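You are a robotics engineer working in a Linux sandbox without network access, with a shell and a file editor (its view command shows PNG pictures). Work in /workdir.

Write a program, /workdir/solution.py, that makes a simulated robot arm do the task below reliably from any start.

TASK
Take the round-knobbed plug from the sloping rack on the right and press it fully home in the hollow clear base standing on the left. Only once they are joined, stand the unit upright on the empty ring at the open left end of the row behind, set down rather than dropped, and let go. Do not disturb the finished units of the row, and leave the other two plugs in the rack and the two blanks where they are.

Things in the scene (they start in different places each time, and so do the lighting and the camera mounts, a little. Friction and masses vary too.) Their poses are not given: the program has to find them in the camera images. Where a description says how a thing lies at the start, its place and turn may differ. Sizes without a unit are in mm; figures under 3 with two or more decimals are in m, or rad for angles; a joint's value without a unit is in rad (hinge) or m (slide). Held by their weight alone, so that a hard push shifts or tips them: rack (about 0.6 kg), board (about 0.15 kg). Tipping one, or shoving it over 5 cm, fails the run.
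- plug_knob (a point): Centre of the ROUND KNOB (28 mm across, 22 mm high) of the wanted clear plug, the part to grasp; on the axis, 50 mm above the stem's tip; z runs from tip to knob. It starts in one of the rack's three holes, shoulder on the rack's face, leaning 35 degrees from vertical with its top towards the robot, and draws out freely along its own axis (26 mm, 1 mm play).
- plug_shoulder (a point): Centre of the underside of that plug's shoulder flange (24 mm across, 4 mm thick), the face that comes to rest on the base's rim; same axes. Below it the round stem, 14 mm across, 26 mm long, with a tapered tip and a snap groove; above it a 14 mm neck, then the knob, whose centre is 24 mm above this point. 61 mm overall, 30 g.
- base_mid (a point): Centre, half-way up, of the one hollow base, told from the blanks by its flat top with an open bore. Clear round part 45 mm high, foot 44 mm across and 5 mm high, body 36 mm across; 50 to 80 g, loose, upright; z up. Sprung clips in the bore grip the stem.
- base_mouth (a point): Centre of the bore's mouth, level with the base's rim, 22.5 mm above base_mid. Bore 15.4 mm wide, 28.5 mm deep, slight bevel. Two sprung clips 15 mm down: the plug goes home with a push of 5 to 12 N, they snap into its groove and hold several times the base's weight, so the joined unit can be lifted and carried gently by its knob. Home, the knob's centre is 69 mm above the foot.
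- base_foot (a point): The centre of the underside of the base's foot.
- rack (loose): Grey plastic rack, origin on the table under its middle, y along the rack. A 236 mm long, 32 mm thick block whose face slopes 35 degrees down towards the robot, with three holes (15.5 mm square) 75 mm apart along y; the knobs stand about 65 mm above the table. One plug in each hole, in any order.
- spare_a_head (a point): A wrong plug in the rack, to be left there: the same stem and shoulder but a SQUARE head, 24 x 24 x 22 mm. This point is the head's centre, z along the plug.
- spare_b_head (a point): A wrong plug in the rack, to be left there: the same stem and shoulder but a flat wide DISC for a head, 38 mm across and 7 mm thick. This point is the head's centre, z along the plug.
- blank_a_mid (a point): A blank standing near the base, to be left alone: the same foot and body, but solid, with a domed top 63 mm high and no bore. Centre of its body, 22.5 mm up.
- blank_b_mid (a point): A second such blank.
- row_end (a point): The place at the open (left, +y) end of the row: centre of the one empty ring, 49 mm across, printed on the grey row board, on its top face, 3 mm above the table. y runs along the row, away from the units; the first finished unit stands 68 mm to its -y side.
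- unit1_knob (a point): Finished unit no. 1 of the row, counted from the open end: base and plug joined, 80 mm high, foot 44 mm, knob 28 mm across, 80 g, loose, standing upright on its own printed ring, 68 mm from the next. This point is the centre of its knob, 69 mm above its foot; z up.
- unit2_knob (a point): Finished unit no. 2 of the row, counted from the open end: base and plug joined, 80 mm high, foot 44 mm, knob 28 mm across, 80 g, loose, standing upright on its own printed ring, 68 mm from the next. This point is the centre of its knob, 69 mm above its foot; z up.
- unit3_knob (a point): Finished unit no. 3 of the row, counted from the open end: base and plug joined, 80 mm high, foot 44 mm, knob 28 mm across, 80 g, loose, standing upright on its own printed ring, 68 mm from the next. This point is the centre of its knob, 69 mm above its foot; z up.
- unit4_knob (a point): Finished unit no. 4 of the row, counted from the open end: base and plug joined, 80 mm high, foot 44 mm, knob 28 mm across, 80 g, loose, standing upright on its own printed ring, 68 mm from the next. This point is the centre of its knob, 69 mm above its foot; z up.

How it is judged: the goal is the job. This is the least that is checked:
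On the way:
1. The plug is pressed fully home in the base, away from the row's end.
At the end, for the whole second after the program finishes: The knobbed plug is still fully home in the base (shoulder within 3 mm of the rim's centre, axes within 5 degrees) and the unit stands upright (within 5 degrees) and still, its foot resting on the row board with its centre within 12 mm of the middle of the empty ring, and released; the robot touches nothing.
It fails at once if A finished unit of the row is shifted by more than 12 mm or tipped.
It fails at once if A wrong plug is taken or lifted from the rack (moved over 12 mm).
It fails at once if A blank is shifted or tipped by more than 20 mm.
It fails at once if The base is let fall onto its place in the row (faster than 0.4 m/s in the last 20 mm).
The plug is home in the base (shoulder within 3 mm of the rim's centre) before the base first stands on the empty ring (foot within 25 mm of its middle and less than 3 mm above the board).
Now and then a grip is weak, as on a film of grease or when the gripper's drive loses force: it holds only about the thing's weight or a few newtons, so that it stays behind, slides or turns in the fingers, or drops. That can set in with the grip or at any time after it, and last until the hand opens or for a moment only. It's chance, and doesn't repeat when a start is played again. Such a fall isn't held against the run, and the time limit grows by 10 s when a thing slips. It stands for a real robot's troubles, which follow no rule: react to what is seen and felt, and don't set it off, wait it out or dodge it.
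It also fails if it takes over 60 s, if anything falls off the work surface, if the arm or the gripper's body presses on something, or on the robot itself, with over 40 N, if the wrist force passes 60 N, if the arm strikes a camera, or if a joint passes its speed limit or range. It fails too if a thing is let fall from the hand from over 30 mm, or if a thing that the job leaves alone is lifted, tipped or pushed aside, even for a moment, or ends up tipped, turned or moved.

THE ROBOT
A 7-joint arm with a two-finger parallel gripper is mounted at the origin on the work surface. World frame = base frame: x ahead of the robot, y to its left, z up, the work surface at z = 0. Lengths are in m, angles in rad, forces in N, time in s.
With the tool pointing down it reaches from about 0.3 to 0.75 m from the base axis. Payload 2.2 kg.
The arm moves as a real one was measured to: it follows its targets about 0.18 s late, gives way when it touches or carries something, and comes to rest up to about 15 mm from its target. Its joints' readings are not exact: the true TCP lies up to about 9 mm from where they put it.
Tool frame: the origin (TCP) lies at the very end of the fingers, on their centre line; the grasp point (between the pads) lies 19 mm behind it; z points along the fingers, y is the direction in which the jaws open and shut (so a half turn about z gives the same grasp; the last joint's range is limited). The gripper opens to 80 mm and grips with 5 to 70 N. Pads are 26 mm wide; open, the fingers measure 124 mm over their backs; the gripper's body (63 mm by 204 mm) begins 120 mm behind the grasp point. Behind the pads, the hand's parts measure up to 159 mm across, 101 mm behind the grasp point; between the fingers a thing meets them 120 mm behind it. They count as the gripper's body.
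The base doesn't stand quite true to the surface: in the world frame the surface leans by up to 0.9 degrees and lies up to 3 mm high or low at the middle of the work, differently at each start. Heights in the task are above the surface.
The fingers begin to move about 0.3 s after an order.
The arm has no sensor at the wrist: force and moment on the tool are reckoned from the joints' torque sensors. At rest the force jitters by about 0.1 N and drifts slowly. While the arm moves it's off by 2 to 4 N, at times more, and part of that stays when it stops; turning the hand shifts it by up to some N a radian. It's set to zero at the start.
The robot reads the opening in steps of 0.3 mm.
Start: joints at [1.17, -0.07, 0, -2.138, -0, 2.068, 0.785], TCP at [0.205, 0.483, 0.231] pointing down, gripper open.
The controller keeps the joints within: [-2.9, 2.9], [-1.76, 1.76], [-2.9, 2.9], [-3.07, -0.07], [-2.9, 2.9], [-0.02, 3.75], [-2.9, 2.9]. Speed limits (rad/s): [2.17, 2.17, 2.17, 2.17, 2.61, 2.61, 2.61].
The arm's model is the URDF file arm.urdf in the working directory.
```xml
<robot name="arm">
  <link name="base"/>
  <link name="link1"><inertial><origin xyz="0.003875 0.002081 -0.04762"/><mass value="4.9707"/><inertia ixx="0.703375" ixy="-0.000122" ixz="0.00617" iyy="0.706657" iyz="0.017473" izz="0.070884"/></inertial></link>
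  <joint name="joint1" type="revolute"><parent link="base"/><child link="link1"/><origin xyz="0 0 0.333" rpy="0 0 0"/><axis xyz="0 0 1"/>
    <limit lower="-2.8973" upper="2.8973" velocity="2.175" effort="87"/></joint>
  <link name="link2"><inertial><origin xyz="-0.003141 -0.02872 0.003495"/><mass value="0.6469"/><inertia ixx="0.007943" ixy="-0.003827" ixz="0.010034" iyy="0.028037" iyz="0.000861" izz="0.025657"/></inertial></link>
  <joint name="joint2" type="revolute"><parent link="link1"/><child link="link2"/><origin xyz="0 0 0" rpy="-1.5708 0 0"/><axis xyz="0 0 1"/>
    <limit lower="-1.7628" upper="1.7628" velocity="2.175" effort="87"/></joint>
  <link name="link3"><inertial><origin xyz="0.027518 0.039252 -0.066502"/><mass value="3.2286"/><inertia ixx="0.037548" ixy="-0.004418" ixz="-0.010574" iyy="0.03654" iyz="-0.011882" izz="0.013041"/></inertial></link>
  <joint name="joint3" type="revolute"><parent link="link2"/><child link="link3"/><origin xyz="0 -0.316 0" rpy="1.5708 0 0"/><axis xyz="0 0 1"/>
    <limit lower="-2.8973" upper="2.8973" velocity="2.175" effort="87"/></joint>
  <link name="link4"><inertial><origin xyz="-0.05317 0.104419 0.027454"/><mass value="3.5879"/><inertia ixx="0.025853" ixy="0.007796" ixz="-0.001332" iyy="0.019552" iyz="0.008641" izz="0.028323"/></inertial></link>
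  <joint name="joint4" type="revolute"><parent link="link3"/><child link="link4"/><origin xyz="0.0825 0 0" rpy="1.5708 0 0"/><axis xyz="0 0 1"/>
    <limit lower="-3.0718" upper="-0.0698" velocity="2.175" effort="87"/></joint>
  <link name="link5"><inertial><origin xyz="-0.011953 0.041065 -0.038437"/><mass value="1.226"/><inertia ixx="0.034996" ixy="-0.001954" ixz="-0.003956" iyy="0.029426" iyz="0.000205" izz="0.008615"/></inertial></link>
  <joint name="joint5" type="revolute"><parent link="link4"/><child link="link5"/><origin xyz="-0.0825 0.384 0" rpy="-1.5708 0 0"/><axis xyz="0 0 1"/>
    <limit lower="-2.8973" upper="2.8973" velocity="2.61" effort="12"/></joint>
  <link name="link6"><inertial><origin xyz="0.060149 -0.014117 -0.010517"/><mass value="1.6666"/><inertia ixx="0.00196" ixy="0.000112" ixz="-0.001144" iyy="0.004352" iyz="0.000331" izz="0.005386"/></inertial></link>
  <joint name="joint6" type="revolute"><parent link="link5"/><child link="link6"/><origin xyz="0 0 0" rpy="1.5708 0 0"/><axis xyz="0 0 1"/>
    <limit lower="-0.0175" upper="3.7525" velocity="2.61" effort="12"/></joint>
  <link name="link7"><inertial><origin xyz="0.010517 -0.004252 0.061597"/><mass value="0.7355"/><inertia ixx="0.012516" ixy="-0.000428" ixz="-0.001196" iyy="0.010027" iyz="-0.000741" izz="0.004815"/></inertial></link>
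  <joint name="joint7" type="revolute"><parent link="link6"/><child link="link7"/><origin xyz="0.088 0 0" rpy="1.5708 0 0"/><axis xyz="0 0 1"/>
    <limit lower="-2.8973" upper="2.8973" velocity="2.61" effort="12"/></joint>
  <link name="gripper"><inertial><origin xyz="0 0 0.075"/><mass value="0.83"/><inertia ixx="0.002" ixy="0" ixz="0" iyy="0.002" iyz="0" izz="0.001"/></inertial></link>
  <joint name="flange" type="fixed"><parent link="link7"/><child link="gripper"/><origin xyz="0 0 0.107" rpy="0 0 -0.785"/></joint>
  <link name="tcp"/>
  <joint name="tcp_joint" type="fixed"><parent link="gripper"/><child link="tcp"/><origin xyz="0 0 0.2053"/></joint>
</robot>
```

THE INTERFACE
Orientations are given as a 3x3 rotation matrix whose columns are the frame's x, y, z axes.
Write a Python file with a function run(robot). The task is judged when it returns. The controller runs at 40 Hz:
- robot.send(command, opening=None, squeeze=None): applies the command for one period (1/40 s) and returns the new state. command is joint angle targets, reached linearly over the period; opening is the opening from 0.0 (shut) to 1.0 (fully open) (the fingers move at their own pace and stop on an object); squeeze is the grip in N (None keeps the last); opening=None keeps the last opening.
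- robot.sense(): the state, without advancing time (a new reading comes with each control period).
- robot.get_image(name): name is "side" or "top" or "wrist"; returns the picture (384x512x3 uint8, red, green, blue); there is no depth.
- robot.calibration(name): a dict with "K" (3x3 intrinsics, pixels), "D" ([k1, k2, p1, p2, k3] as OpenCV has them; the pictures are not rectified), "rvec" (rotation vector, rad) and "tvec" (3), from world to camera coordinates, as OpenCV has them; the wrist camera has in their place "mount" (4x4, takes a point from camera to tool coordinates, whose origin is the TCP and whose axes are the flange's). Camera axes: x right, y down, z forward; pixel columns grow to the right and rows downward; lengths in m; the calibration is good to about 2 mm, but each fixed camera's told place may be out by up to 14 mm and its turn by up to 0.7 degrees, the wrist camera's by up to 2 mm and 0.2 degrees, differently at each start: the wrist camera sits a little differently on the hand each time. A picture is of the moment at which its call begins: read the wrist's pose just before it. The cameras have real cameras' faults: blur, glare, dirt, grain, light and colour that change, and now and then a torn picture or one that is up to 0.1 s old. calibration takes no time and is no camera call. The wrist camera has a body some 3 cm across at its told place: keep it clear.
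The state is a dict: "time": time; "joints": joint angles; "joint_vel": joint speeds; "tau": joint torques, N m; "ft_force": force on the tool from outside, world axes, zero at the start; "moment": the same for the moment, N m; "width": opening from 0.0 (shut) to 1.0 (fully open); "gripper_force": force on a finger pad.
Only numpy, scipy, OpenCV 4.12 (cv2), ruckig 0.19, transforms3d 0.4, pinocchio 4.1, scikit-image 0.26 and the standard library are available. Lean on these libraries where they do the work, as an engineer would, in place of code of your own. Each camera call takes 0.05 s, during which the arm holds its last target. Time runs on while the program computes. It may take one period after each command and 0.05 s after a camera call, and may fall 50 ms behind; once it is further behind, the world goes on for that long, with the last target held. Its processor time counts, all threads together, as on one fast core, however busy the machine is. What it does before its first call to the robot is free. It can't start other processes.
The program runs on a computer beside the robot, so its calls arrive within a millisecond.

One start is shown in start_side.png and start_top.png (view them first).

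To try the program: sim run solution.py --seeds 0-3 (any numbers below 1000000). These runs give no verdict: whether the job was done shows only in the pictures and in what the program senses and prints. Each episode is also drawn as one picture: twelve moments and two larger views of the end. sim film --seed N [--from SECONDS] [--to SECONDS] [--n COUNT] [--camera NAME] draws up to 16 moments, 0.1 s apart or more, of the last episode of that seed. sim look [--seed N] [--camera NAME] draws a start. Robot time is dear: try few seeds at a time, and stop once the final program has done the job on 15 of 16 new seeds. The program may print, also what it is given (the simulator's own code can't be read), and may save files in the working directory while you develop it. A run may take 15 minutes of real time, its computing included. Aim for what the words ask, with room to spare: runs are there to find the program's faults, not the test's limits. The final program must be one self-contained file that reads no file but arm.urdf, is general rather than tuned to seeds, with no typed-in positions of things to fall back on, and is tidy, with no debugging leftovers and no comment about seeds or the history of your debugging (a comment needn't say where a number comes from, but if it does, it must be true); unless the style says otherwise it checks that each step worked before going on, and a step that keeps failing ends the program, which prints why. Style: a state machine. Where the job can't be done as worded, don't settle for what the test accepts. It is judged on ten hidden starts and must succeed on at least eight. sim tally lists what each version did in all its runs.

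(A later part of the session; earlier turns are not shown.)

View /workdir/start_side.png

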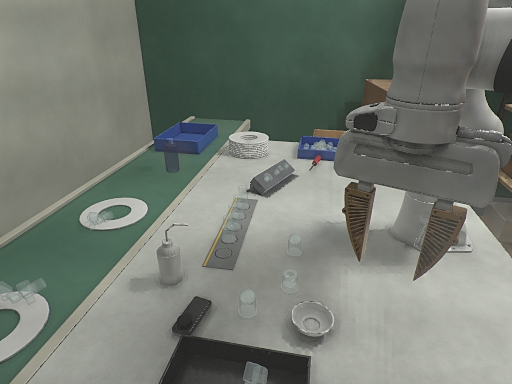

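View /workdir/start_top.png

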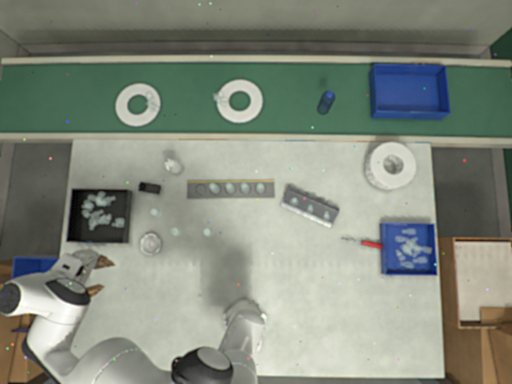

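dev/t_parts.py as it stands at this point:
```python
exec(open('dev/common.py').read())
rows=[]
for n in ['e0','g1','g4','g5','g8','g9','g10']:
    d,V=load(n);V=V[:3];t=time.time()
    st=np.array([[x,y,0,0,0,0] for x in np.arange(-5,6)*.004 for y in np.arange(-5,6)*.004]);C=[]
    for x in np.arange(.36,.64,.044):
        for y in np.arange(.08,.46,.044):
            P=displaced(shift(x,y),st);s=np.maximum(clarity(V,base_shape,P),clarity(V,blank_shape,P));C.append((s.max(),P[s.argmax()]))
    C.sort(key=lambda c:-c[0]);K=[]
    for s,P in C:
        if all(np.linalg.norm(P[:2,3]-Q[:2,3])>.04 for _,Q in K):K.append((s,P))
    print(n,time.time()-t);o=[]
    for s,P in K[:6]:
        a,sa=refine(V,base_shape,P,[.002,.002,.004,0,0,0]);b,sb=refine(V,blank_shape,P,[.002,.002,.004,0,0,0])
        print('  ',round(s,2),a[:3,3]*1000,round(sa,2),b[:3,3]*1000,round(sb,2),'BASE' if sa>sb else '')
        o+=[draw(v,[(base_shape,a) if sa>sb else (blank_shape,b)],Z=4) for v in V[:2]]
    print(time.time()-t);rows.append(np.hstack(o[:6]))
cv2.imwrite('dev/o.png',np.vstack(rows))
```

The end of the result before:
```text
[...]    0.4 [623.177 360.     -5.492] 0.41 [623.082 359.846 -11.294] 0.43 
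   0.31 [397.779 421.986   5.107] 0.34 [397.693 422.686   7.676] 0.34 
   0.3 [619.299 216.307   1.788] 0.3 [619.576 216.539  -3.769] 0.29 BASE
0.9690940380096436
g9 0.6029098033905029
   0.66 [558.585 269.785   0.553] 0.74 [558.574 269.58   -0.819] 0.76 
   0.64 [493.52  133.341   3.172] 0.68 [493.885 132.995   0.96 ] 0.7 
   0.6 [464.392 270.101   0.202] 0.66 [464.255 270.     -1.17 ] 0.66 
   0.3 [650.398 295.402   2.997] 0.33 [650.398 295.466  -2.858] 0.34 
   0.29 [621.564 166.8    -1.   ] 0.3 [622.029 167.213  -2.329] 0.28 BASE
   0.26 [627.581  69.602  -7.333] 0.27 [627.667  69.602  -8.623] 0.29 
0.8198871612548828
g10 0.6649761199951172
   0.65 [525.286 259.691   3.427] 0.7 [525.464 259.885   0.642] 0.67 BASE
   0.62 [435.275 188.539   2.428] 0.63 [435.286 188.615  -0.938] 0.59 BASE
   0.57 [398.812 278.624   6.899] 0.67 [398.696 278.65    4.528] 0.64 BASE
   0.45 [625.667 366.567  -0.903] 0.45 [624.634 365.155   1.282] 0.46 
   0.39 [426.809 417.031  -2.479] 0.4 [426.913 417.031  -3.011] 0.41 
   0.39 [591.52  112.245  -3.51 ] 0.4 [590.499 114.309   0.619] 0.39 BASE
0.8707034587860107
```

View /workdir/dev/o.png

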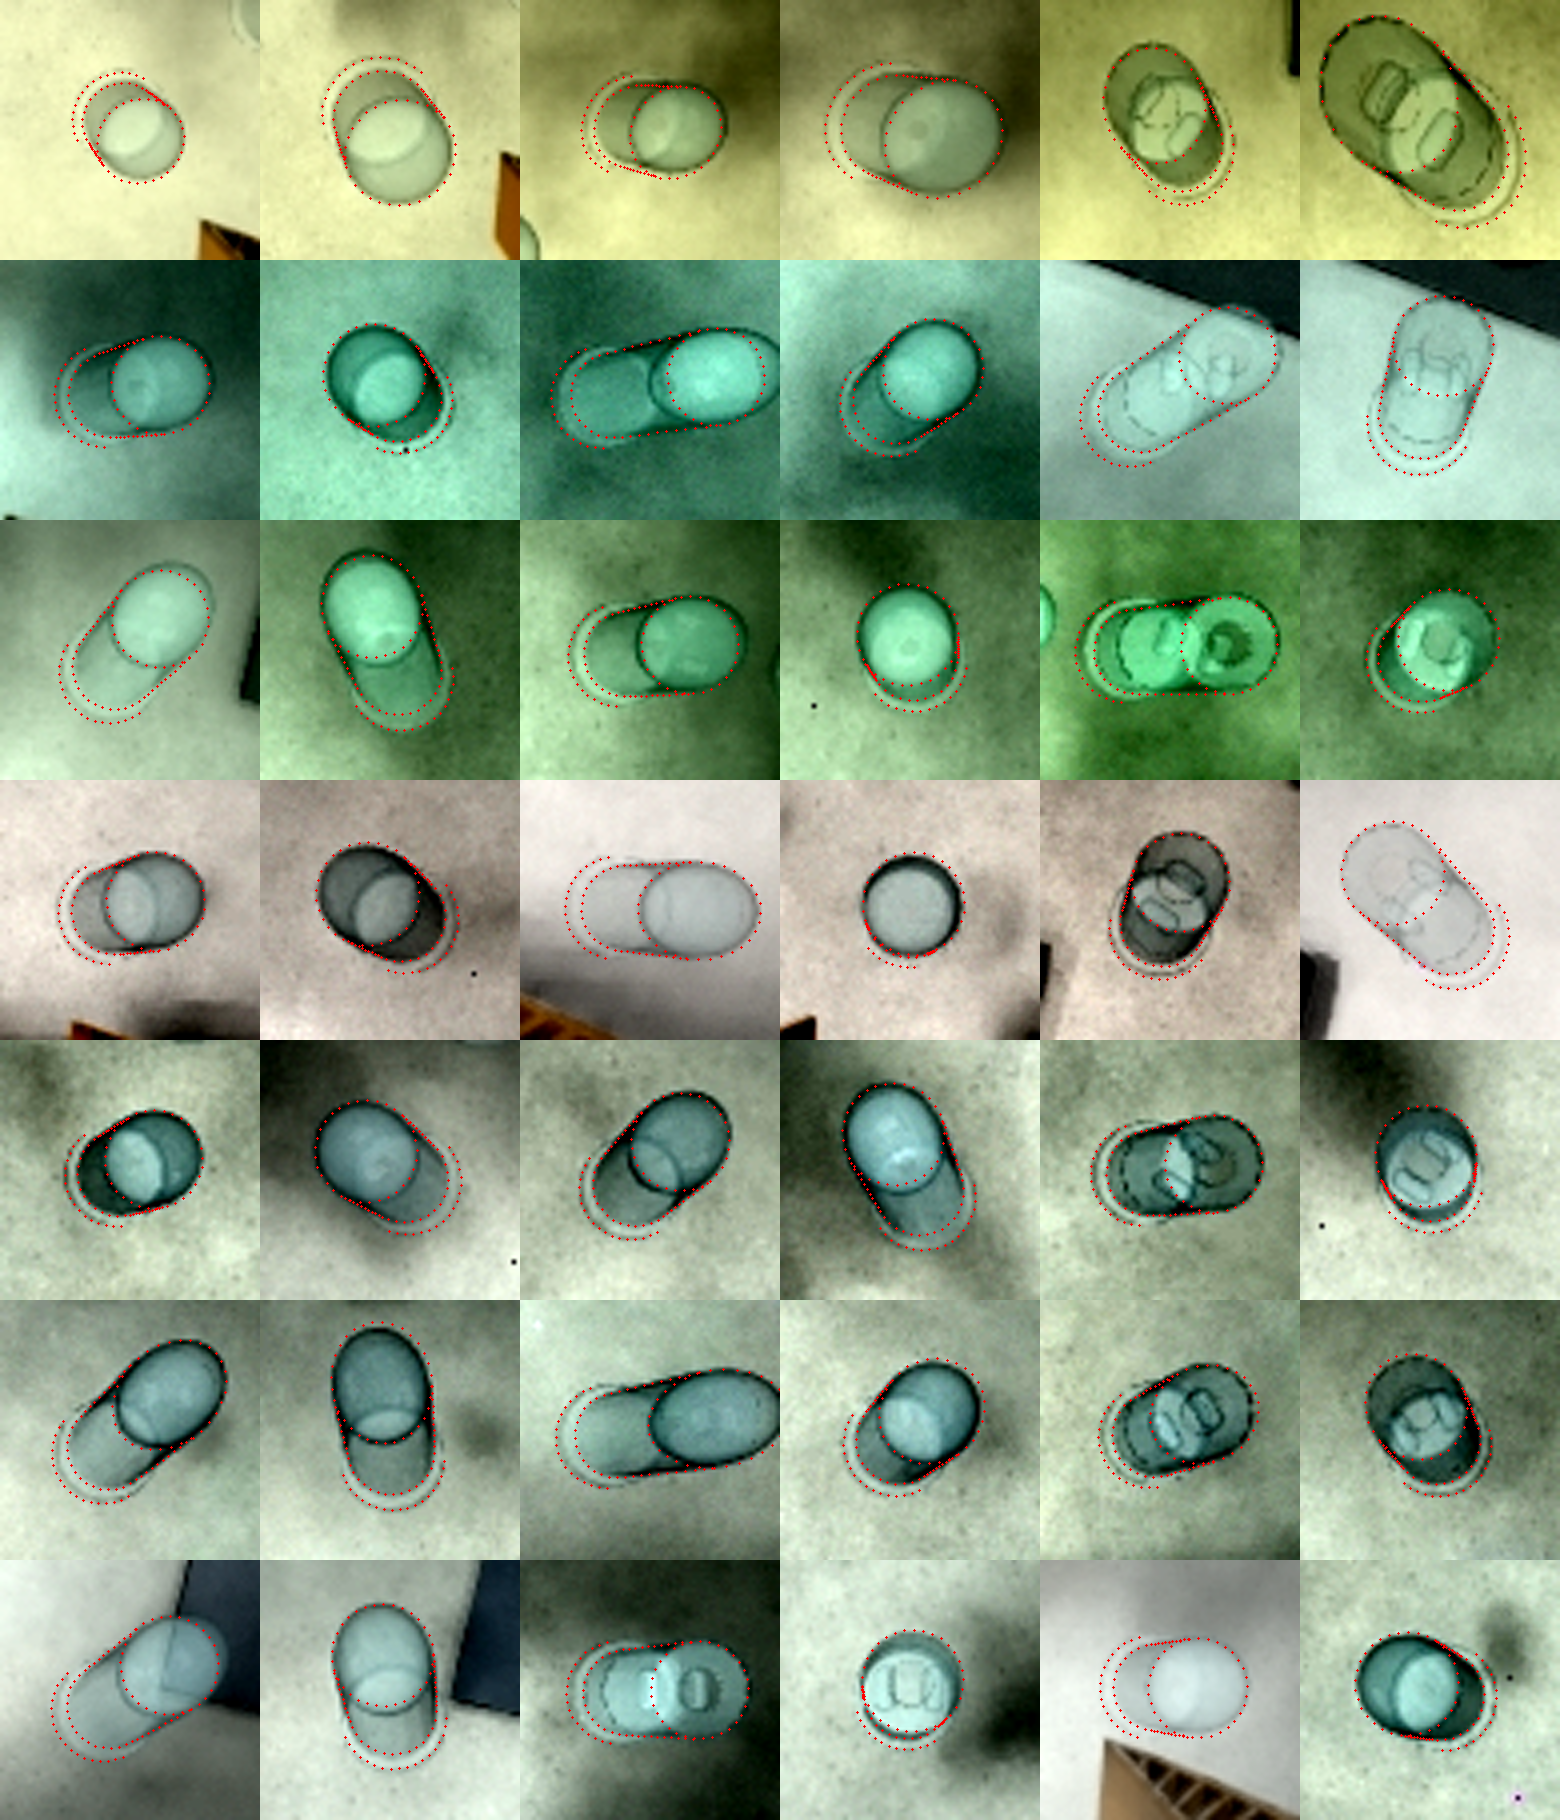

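```bash
cd /workdir; cat >> dev/b_edge.py <<'E'


def line_field(image):
    """Like edge_field, for the hair-thin dark lines that clear parts show along their outlines."""
    grey = np.log(cv2.GaussianBlur(image.mean(2, dtype=np.float32), (0, 0), 0.5) + 10)
    xx, yy, xy = (cv2.Sobel(grey, -1, dx, dy, ksize=3, scale=0.25) for dx, dy in ((2, 0), (0, 2), (1, 1)))
    spread = np.hypot(xx - yy, 2 * xy) + 1e-9
    slope = np.hypot(*(cv2.Sobel(grey, -1, dx, 1 - dx, scale=0.125) for dx in (1, 0)))
    depth = np.clip(np.minimum(spread, xx + yy) - 0.5 * slope, 0, None)
    noise = np.median(spread[::4, ::4])
    return np.dstack([xx - yy, 2 * xy]) * (depth / (depth + 3 * noise) / spread)[..., None]
E
cat > dev/t_rz.py <<'E'
exec(open('dev/common.py').read())
G={'e0':[(569,368,9,1),(406,230,7,0),(457,162,7,0)],'g1':[(594,191,0,1),(433,264,3,0),(505,120.5,1,0)],'g4':[(463,135.5,1,1),(538,304.5,2,0),(445.5,221,2,0)],'g5':[(493.4,375,4,1),(427,288,5,0),(421.7,186,4,0)],'g8':[(447,218.6,2,1),(433,307.5,3,0),(516.6,302,2,0)],'g9':[(464,270,0,1),(558.6,269.7,0,0),(493.6,133,2,0)],'g10':[(435,188.5,2,1),(525,260,2,0),(399,278.6,5,0)]}
def half(eye,r,z,near,w=1.0):
    f=np.arctan2(eye[1],eye[0])+(0 if near else np.pi);return arc(r,z,f-w,f+w)
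def sil(eye,b):
    top=half(eye,.018,.045,0,1.5) if b else ball(eye,.018,.045)
    return np.concatenate([top,cylinder(eye,.018,.005,.045,top=False)])
if __name__=='__main__':
  rs=np.arange(4,26,.5)/1e3;zs=np.arange(-4,52,1.)/1e3;A=np.zeros((2,2,2,len(zs),len(rs)));pics=[]
  for n,L in G.items():
    d,V=load(n);V=V[:3]
    for v in V:v.e=v.field.copy();v.l=np.dstack([line_field(v.image)*v.field[...,2:],v.field[...,2]])
    for x,y,z,b in L:
        for v in V:v.field=(v.e+2*v.l)/3
        T,s=refine(V,lambda e:sil(e,b),shift(x/1e3,y/1e3,z/1e3),[.001,.001,.002,0,0,0]);print(n,b,T[:3,3]*1e3,s)
        if b:
          c=V[0].project(T[:3,3]+[0,0,.02]);pics.append(np.vstack([draw(V[0],[(lambda e:sil(e,b),T)],Z=4),cv2.cvtColor(cv2.resize(cv2.getRectSubPix(np.hypot(V[0].l[...,0],V[0].l[...,1]).astype('f4')*300,(65,65),tuple(np.round(c))),None,fx=4,fy=4).clip(0,255).astype('u1'),8)]))
        for k,f in enumerate('el'):
          for v in V:v.field=getattr(v,f)
          for near in (0,1):
            for j,r in enumerate(rs):
                A[b,k,near,:,j]+=clarity(V,lambda e:half(e,r,0,near),[T@shift(z=z) for z in zs])/(7 if b else 14)
  o=[]
  for b in (1,0):
    r_=[]
    for k in (0,1):
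      for near in (0,1):
        im=cv2.applyColorMap(cv2.resize(np.clip(A[b,k,near,::-1]*450,0,255).astype('u1'),None,fx=10,fy=8,interpolation=0),cv2.COLORMAP_JET)
        for r in (7.5,18,22):cv2.line(im,(int((r-4)*20+5),0),(int((r-4)*20+5),999),(255,255,255))
        for z in (0,5,16.5,45):cv2.line(im,(0,int((51-z)*8+4)),(999,int((51-z)*8+4)),(255,255,255))
        r_.append(im)
    o.append(np.hstack(r_))
  o.append(np.hstack(pics)[:,:1760]);cv2.imwrite('dev/o.png',np.vstack(o))
E
OMP_NUM_THREADS=1 python dev/t_rz.py
```

View /workdir/dev/o.png

```text
e0 1 [569.732 369.247   6.621] 0.43683260589395617
e0 0 [405.955 231.338   7.246] 0.43795005765406103
e0 0 [457.622 161.832   3.099] 0.4221520171350089
g1 1 [595.837 190.928  -4.215] 0.34845046860936413
g1 0 [434.808 264.535   0.434] 0.40491979484715973
g1 0 [505.    120.178  -1.206] 0.3635803204510008
g4 1 [463.903 135.169   1.48 ] 0.34164224553043504
g4 0 [538.478 304.976   0.329] 0.36545784587461344
g4 0 [445.813 220.687  -0.626] 0.38496858505655146
g5 1 [494.342 375.59    2.655] 0.4269389573181962
g5 0 [428.493 288.242   1.679] 0.4086982312433802
g5 0 [422.219 186.011   0.118] 0.4348261242373483
g8 1 [446.    218.187   1.685] 0.39913350898295313
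g8 0 [433.431 306.5    -0.114] 0.3952354166485618
g8 0 [517.347 302.713  -0.879] 0.38906945710589785
g9 1 [464.928 269.657  -1.397] 0.38670745912587223
g9 0 [559.432 270.225  -2.086] 0.4279312736421928
g9 0 [494.328 133.509  -0.595] 0.41183661640633107
g10 1 [435.835 187.864   2.165] 0.3645403548283734
g10 0 [523.914 259.086   4.115] 0.40919840518593226
g10 0 [399.447 279.133   2.965] 0.38696123712949504
```

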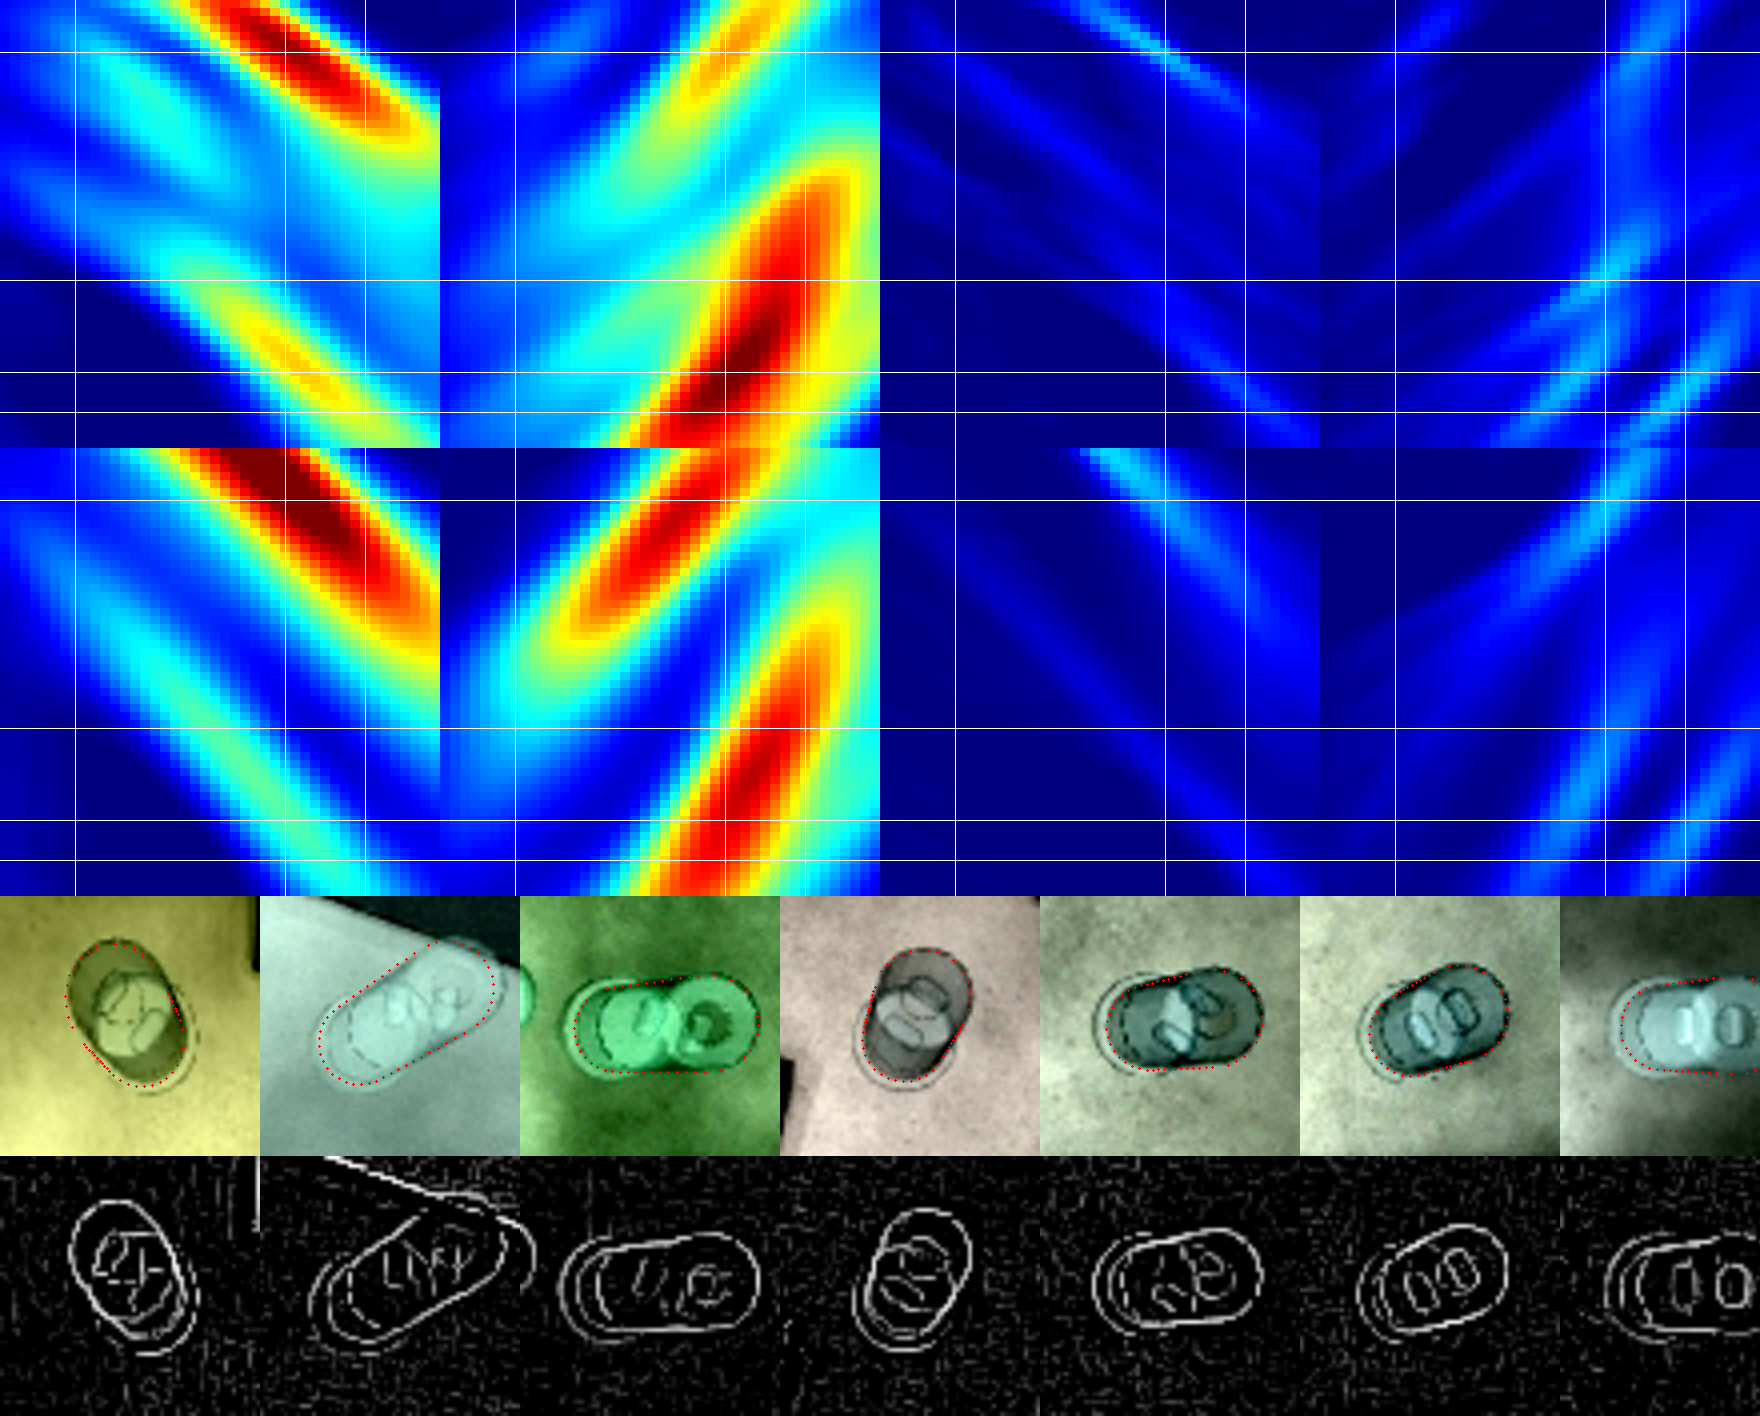

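```bash
cd /workdir; cat > dev/t_cl.py <<'E'
exec(open('dev/t_rz.py').read().split("if __name__")[0])
def near(eye,r,z,far=False):
    f=np.arctan2(eye[1],eye[0]);h=np.arccos(min(1,r/np.hypot(*eye[:2])));return arc(r,z,f+h,f+2*np.pi-h) if far else arc(r,z,f-h,f+h)
def mk(i):
    r=.018-i
    foot=lambda e:np.concatenate([cylinder(e,r,.005,.045,top=False),near(e,.022-i,0)])
    return (lambda e:np.concatenate([foot(e),near(e,r,.045,1),near(e,r,.0165)])),(lambda e:np.concatenate([foot(e),ball(e,r,.045)]))
tot={}
for n,L in G.items():
    d,V=load(n);V=V[:3]
    for v in V:v.e=v.field.copy();v.l=np.dstack([line_field(v.image)*v.field[...,2:],v.field[...,2]])
    for x,y,z,b in L:
        for v in V:v.field=(v.e*.3+v.l)
        for v in V:v.field[...,2]/=1.3
        T0=shift(x/1e3,y/1e3,z/1e3)
        for i in (0,.0003,.0006,.0009):
            tot[b,i]=tot.get((b,i),0)+refine(V,mk(i)[1-b],T0,[.001,.001,.002,0,0,0])[1]
        B,K=mk(.0004)
        (T,s),(T2,s2)=[refine(V,sh,T0,[.001,.001,.002,0,0,0]) for sh in (B,K)]
        for v in V:v.field=v.l
        lb,lk=clarity(V,B,T)[0],clarity(V,K,T2)[0]
        print(n,b,T[:3,3]*1e3,np.round([s,s2,s-s2,lb-lk],3),[round(clarity([v],B,T)[0]-clarity([v],K,T2)[0],2).item() for v in V])
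print(tot)
E
OMP_NUM_THREADS=1 python dev/t_cl.py
```

```text
e0 1 [569.247 368.94    8.169] [0.49  0.412 0.078 0.065] [0.02, 0.12, 0.03]
e0 0 [406.806 231.06    8.511] [0.548 0.537 0.011 0.013] [0.05, -0.01, -0.0]
e0 0 [458.312 163.072   8.044] [ 0.492  0.51  -0.018 -0.011] [0.0, -0.06, 0.03]
g1 1 [594.05  191.108   0.587] [0.43  0.374 0.056 0.038] [0.08, 0.0, 0.01]
g1 0 [434.584 263.596   3.191] [ 0.44   0.473 -0.032 -0.025] [-0.05, -0.0, 0.01]
g1 0 [504.543 121.015   0.894] [ 0.418  0.448 -0.03  -0.006] [-0.08, 0.05, 0.03]
g4 1 [463.79  135.835   2.65 ] [0.438 0.37  0.068 0.064] [0.12, -0.02, 0.07]
g4 0 [538.05  304.315   4.049] [ 0.393  0.43  -0.037 -0.02 ] [0.03, -0.06, -0.03]
g4 0 [445.362 220.788   3.584] [0.454 0.453 0.001 0.005] [-0.1, 0.11, 0.01]
g5 1 [493.728 375.364   3.835] [0.479 0.408 0.071 0.063] [0.03, 0.08, 0.05]
g5 0 [427.729 287.897   3.735] [0.482 0.478 0.004 0.006] [-0.01, 0.02, 0.0]
g5 0 [422.283 186.293   3.494] [ 0.497  0.524 -0.027 -0.015] [-0.05, -0.0, 0.02]
g8 1 [446.743 218.472   2.   ] [0.509 0.406 0.103 0.089] [0.06, 0.09, 0.09]
g8 0 [432.892 307.873   1.894] [0.486 0.469 0.016 0.022] [0.03, 0.01, 0.0]
g8 0 [516.397 301.521   3.365] [ 0.456  0.471 -0.015  0.   ] [0.04, -0.03, -0.01]
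g9 1 [464.771 269.95   -0.785] [0.449 0.419 0.03  0.038] [0.03, 0.03, 0.03]
g9 0 [557.703 269.175   2.129] [ 0.441  0.483 -0.042 -0.016] [-0.02, -0.03, 0.02]
g9 0 [493.861 133.21    0.879] [ 0.464  0.498 -0.034 -0.005] [-0.08, 0.03, 0.06]
g10 1 [434.942 188.878   3.794] [0.475 0.396 0.079 0.063] [0.11, 0.04, 0.0]
g10 0 [524.41  259.562   3.814] [ 0.47   0.5   -0.03  -0.016] [-0.11, 0.04, 0.03]
g10 0 [399.579 278.054   5.165] [0.469 0.452 0.018 0.021] [0.0, 0.03, 0.0]
{(1, 0): np.float64(2.973618768985345), (1, 0.0003): np.float64(3.2007669648661343), (1, 0.0006): np.float64(3.374927987892054), (1, 0.0009): np.float64(3.460361425623158), (0, 0): np.float64(5.954465928158981), (0, 0.0003): np.float64(6.518971370479628), (0, 0.0006): np.float64(7.120470706582322), (0, 0.0009): np.float64(7.591388278193644)}
```

```bash
cd /workdir; sed -i 's/for i in (0,.0003,.0006,.0009)/for i in (.0009,.0012,.0015,.0018)/; s/mk(.0004)/mk(.001)/' dev/t_cl.py; python - <<'E'
s=open('dev/t_cl.py').read()
s=s.replace("        print(n,b","""        cl=[]
        for v in V:
            P=v.project(apply(T,np.concatenate([arc(r,.03)[:,0] for r in np.arange(.003,.0115,.001)])));O=v.project(apply(T2,K(apply(np.linalg.inv(T2),v.eye)).reshape(-1,3)))
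            ok=np.linalg.norm(P[:,None]-O,axis=2).min(1)>2.2
            f=cv2.remap(v.l,P[None,ok].astype('f4'),None,1)[0];cl.append((np.hypot(f[:,0],f[:,1]).sum(),f[:,2].sum()))
        cl=np.array(cl);print(round(cl[:,0].sum()/cl[:,1].sum(),3),end=' ')
        print(n,b""")
open('dev/t_cl.py','w').write(s)
E
OMP_NUM_THREADS=1 python dev/t_cl.py
```

```text
0.111 e0 1 [568.657 368.     10.285] [0.515 0.47  0.045 0.047] [-0.01, 0.12, 0.01]
0.034 e0 0 [407.392 231.093  10.086] [ 0.557  0.61  -0.053 -0.042] [0.02, -0.05, -0.09]
0.027 e0 0 [458.868 164.043  11.307] [ 0.523  0.592 -0.069 -0.049] [0.01, -0.1, -0.03]
0.101 g1 1 [593.585 191.122   0.83 ] [0.453 0.392 0.061 0.043] [0.09, -0.0, 0.01]
0.021 g1 0 [433.842 264.107   2.136] [ 0.463  0.508 -0.044 -0.024] [-0.09, 0.04, 0.01]
0.017 g1 0 [504.372 121.347   2.185] [ 0.427  0.49  -0.063 -0.031] [-0.11, 0.05, -0.01]
0.078 g4 1 [463.3   136.745   3.725] [0.446 0.377 0.069 0.06 ] [0.08, 0.02, 0.05]
0.017 g4 0 [538.25  304.603   4.48 ] [ 0.411  0.471 -0.059 -0.028] [-0.03, 0.0, -0.06]
0.015 g4 0 [445.74  220.832   3.207] [ 0.477  0.501 -0.024 -0.009] [-0.12, 0.04, 0.07]
0.09 g5 1 [493.375 375.147   4.399] [0.524 0.473 0.051 0.056] [-0.01, 0.09, 0.06]
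0.036 g5 0 [427.211 288.375   4.16 ] [ 0.534  0.578 -0.044 -0.027] [-0.08, 0.03, 0.0]
0.025 g5 0 [421.955 186.463   3.293] [ 0.536  0.605 -0.07  -0.048] [-0.13, 0.05, -0.02]
0.096 g8 1 [447.  218.6   2. ] [0.553 0.454 0.099 0.098] [0.08, 0.08, 0.11]
0.027 g8 0 [433.058 308.037   2.394] [ 0.521  0.571 -0.051 -0.033] [0.01, -0.07, 0.0]
0.036 g8 0 [516.6   301.965   2.071] [ 0.479  0.556 -0.077 -0.049] [-0.07, -0.06, -0.0]
0.108 g9 1 [464.767 270.05   -0.193] [0.474 0.463 0.011 0.025] [0.04, 0.0, 0.02]
0.026 g9 0 [557.992 269.52    0.402] [ 0.478  0.556 -0.079 -0.045] [-0.06, -0.07, 0.02]
0.028 g9 0 [493.785 133.185   1.119] [ 0.504  0.576 -0.071 -0.033] [-0.14, 0.06, 0.01]
0.105 g10 1 [434.893 188.407   2.091] [0.49  0.417 0.072 0.06 ] [0.05, 0.04, 0.07]
0.031 g10 0 [524.533 259.197   3.85 ] [ 0.508  0.546 -0.038 -0.018] [0.0, -0.11, 0.07]
0.02 g10 0 [399.025 278.84    3.635] [ 0.489  0.522 -0.033 -0.019] [-0.07, 0.04, 0.0]
{(1, 0.0009): np.float64(3.460361425623158), (1, 0.0012): np.float64(3.3901371699188427), (1, 0.0015): np.float64(3.2148300118054496), (1, 0.0018): np.float64(2.961781318841952), (0, 0.0009): np.float64(7.591388278193644), (0, 0.0012): np.float64(7.76720103079917), (0, 0.0015): np.float64(7.625773863345063), (0, 0.0018): np.float64(7.180257114315857)}
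```

```bash
cd /workdir; cat > dev/t_rack.py <<'E'
exec(open('dev/common.py').read())
TILT=np.radians(35)
def at(shape,T):
    I=np.linalg.inv(T);return lambda e:apply(T,shape(apply(I,e)))
def join(*s):return lambda e:np.concatenate([f(e) for f in s])
H=[knob_head,square_head,disc_head]
def heads(p):return join(*[at(H[k],shift(y=y)) for k,y in zip(p,(.075,0,-.075))])
if __name__=='__main__':
  rows=[]
  for n,ks,p in [('e0',[6,7],(0,1,2)),('g1',[3,4],(1,0,2)),('g4',[3,4,5],(2,0,1)),('g5',[3,4,5],(0,1,2)),('g8',[3,4],(0,2,1)),('g9',[3,4],(1,0,2))]:
    d,V=load(n);V=[V[k] for k in ks]
    r=d.get('rack',(0,.62,-.27,-.52));R=frame([r[1],r[2],0],r[3]) if len(r)==4 and np.ndim(r[0])==0 else r
    R=R@shift(z=.047);sh=at(heads(p),frame([0,0,0],0,TILT))
    st=np.array([[x,y,z,0,0,a] for x in np.arange(-.036,.037,.003) for y in np.arange(-.036,.037,.003) for z in (-.005,0,.005) for a in np.arange(-.08,.081,.04)])
    P=displaced(R,st);s=clarity(V,sh,P);T,s=refine(V,sh,P[s.argmax()],[.002,.002,.003,0,0,.02])
    F=T@frame([0,0,0],0,TILT);print(n,s,(np.linalg.inv(R)@T)[:3,3],T[2,3])
    for y in (.075,0,-.075):print('    ',np.array([refine(V,h,F@shift(y=y),[.0007,.0007,0,0,0,0],5)[1] for h in H]))
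    xs=np.arange(-.07,.07,.0005)
    for z in (0,):
        s=clarity(V,lambda e:line([0,-.11,0],[0,.11,0]),[F@shift(x=x,z=z) for x in xs]);print('  x',[(round(xs[i]*1e3,1).item(),round(s[i],2).item()) for i in range(1,len(xs)-1) if s[i]>max(s[i-1],s[i+1],.3)])
    xs=np.arange(-.13,.13,.0005);s=clarity(V,lambda e:line([-.03,0,0],[.03,0,0]),[F@shift(y=x) for x in xs]);print('  y',[(round(xs[i]*1e3,1).item(),round(s[i],2).item()) for i in range(1,len(xs)-1) if s[i]>max(s[i-1],s[i+1],.4)])
    rows.append(np.hstack([draw(v,[(heads(p),F),(lambda e:box(e,(.035,.118),-.032,0),F)],(105,36),4) for v in (V[0],V[-1])]))
  cv2.imwrite('dev/o.png',np.vstack(rows))
E
OMP_NUM_THREADS=1 python dev/t_rack.py
```

View /workdir/dev/o.png

```text
e0 0.538831764600405 [-0.013 -0.007 -0.005] 0.04199129010000001
     [0.365 0.26  0.095]
     [0.458 0.425 0.199]
     [0.34  0.219 0.726]
  x [(-55.0, 0.59), (-51.0, 0.6), (-50.0, 0.6), (-35.0, 0.83), (33.0, 0.85), (45.0, 0.61), (67.5, 0.33)]
  y [(-119.0, 0.68), (122.5, 0.57)]
g1 0.49883976819109604 [ 0.015 -0.021 -0.005] 0.042032237100000015
     [0.291 0.305 0.169]
     [0.512 0.282 0.195]
     [0.358 0.189 0.61 ]
  x [(-57.5, 0.8), (-47.0, 0.59), (-33.0, 0.73), (33.5, 0.69), (41.0, 0.54), (43.0, 0.55)]
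  y [(-126.0, 0.48), (-116.0, 0.46)]
g4 0.6377737796864111 [-0.001 -0.004 -0.001] 0.04643511589999999
     [0.381 0.188 0.859]
     [0.627 0.379 0.225]
     [0.25  0.341 0.216]
  x [(-56.0, 0.65), (-52.5, 0.68), (-46.5, 0.72), (-32.0, 0.91), (34.0, 1.01), (45.5, 0.53)]
  y [(-120.5, 0.53), (117.5, 0.81)]
g5 0.5735248110034254 [ 0.002 -0.002 -0.004] 0.0430190259
     [0.423 0.306 0.131]
     [0.368 0.477 0.181]
     [0.392 0.215 0.709]
  x [(-56.0, 0.85), (-47.5, 0.64), (-32.0, 0.84), (33.0, 0.98), (43.0, 0.5), (48.0, 0.31)]
  y [(-117.5, 0.78), (119.0, 0.5)]
g8 0.3973037810810535 [-0.013 -0.001 -0.003] 0.04418489102999999
     [0.361 0.23  0.226]
     [0.398 0.221 0.558]
     [0.216 0.219 0.127]
  x [(-53.5, 0.82), (-33.5, 0.71), (33.5, 0.89), (43.0, 0.41), (50.5, 0.39)]
  y [(-129.5, 0.43), (-120.0, 0.44), (112.0, 0.42)]
g9 0.46549627778442865 [-0.014 -0.009 -0.006] 0.04140869999999999
     [0.228 0.301 0.09 ]
     [0.468 0.292 0.212]
     [0.29  0.149 0.566]
  x [(-57.5, 0.74), (-50.0, 0.5), (-40.0, 0.64), (-35.0, 0.52), (32.5, 0.7), (42.5, 0.57), (51.0, 0.33)]
  y [(-127.5, 0.51), (-118.5, 0.46)]
```

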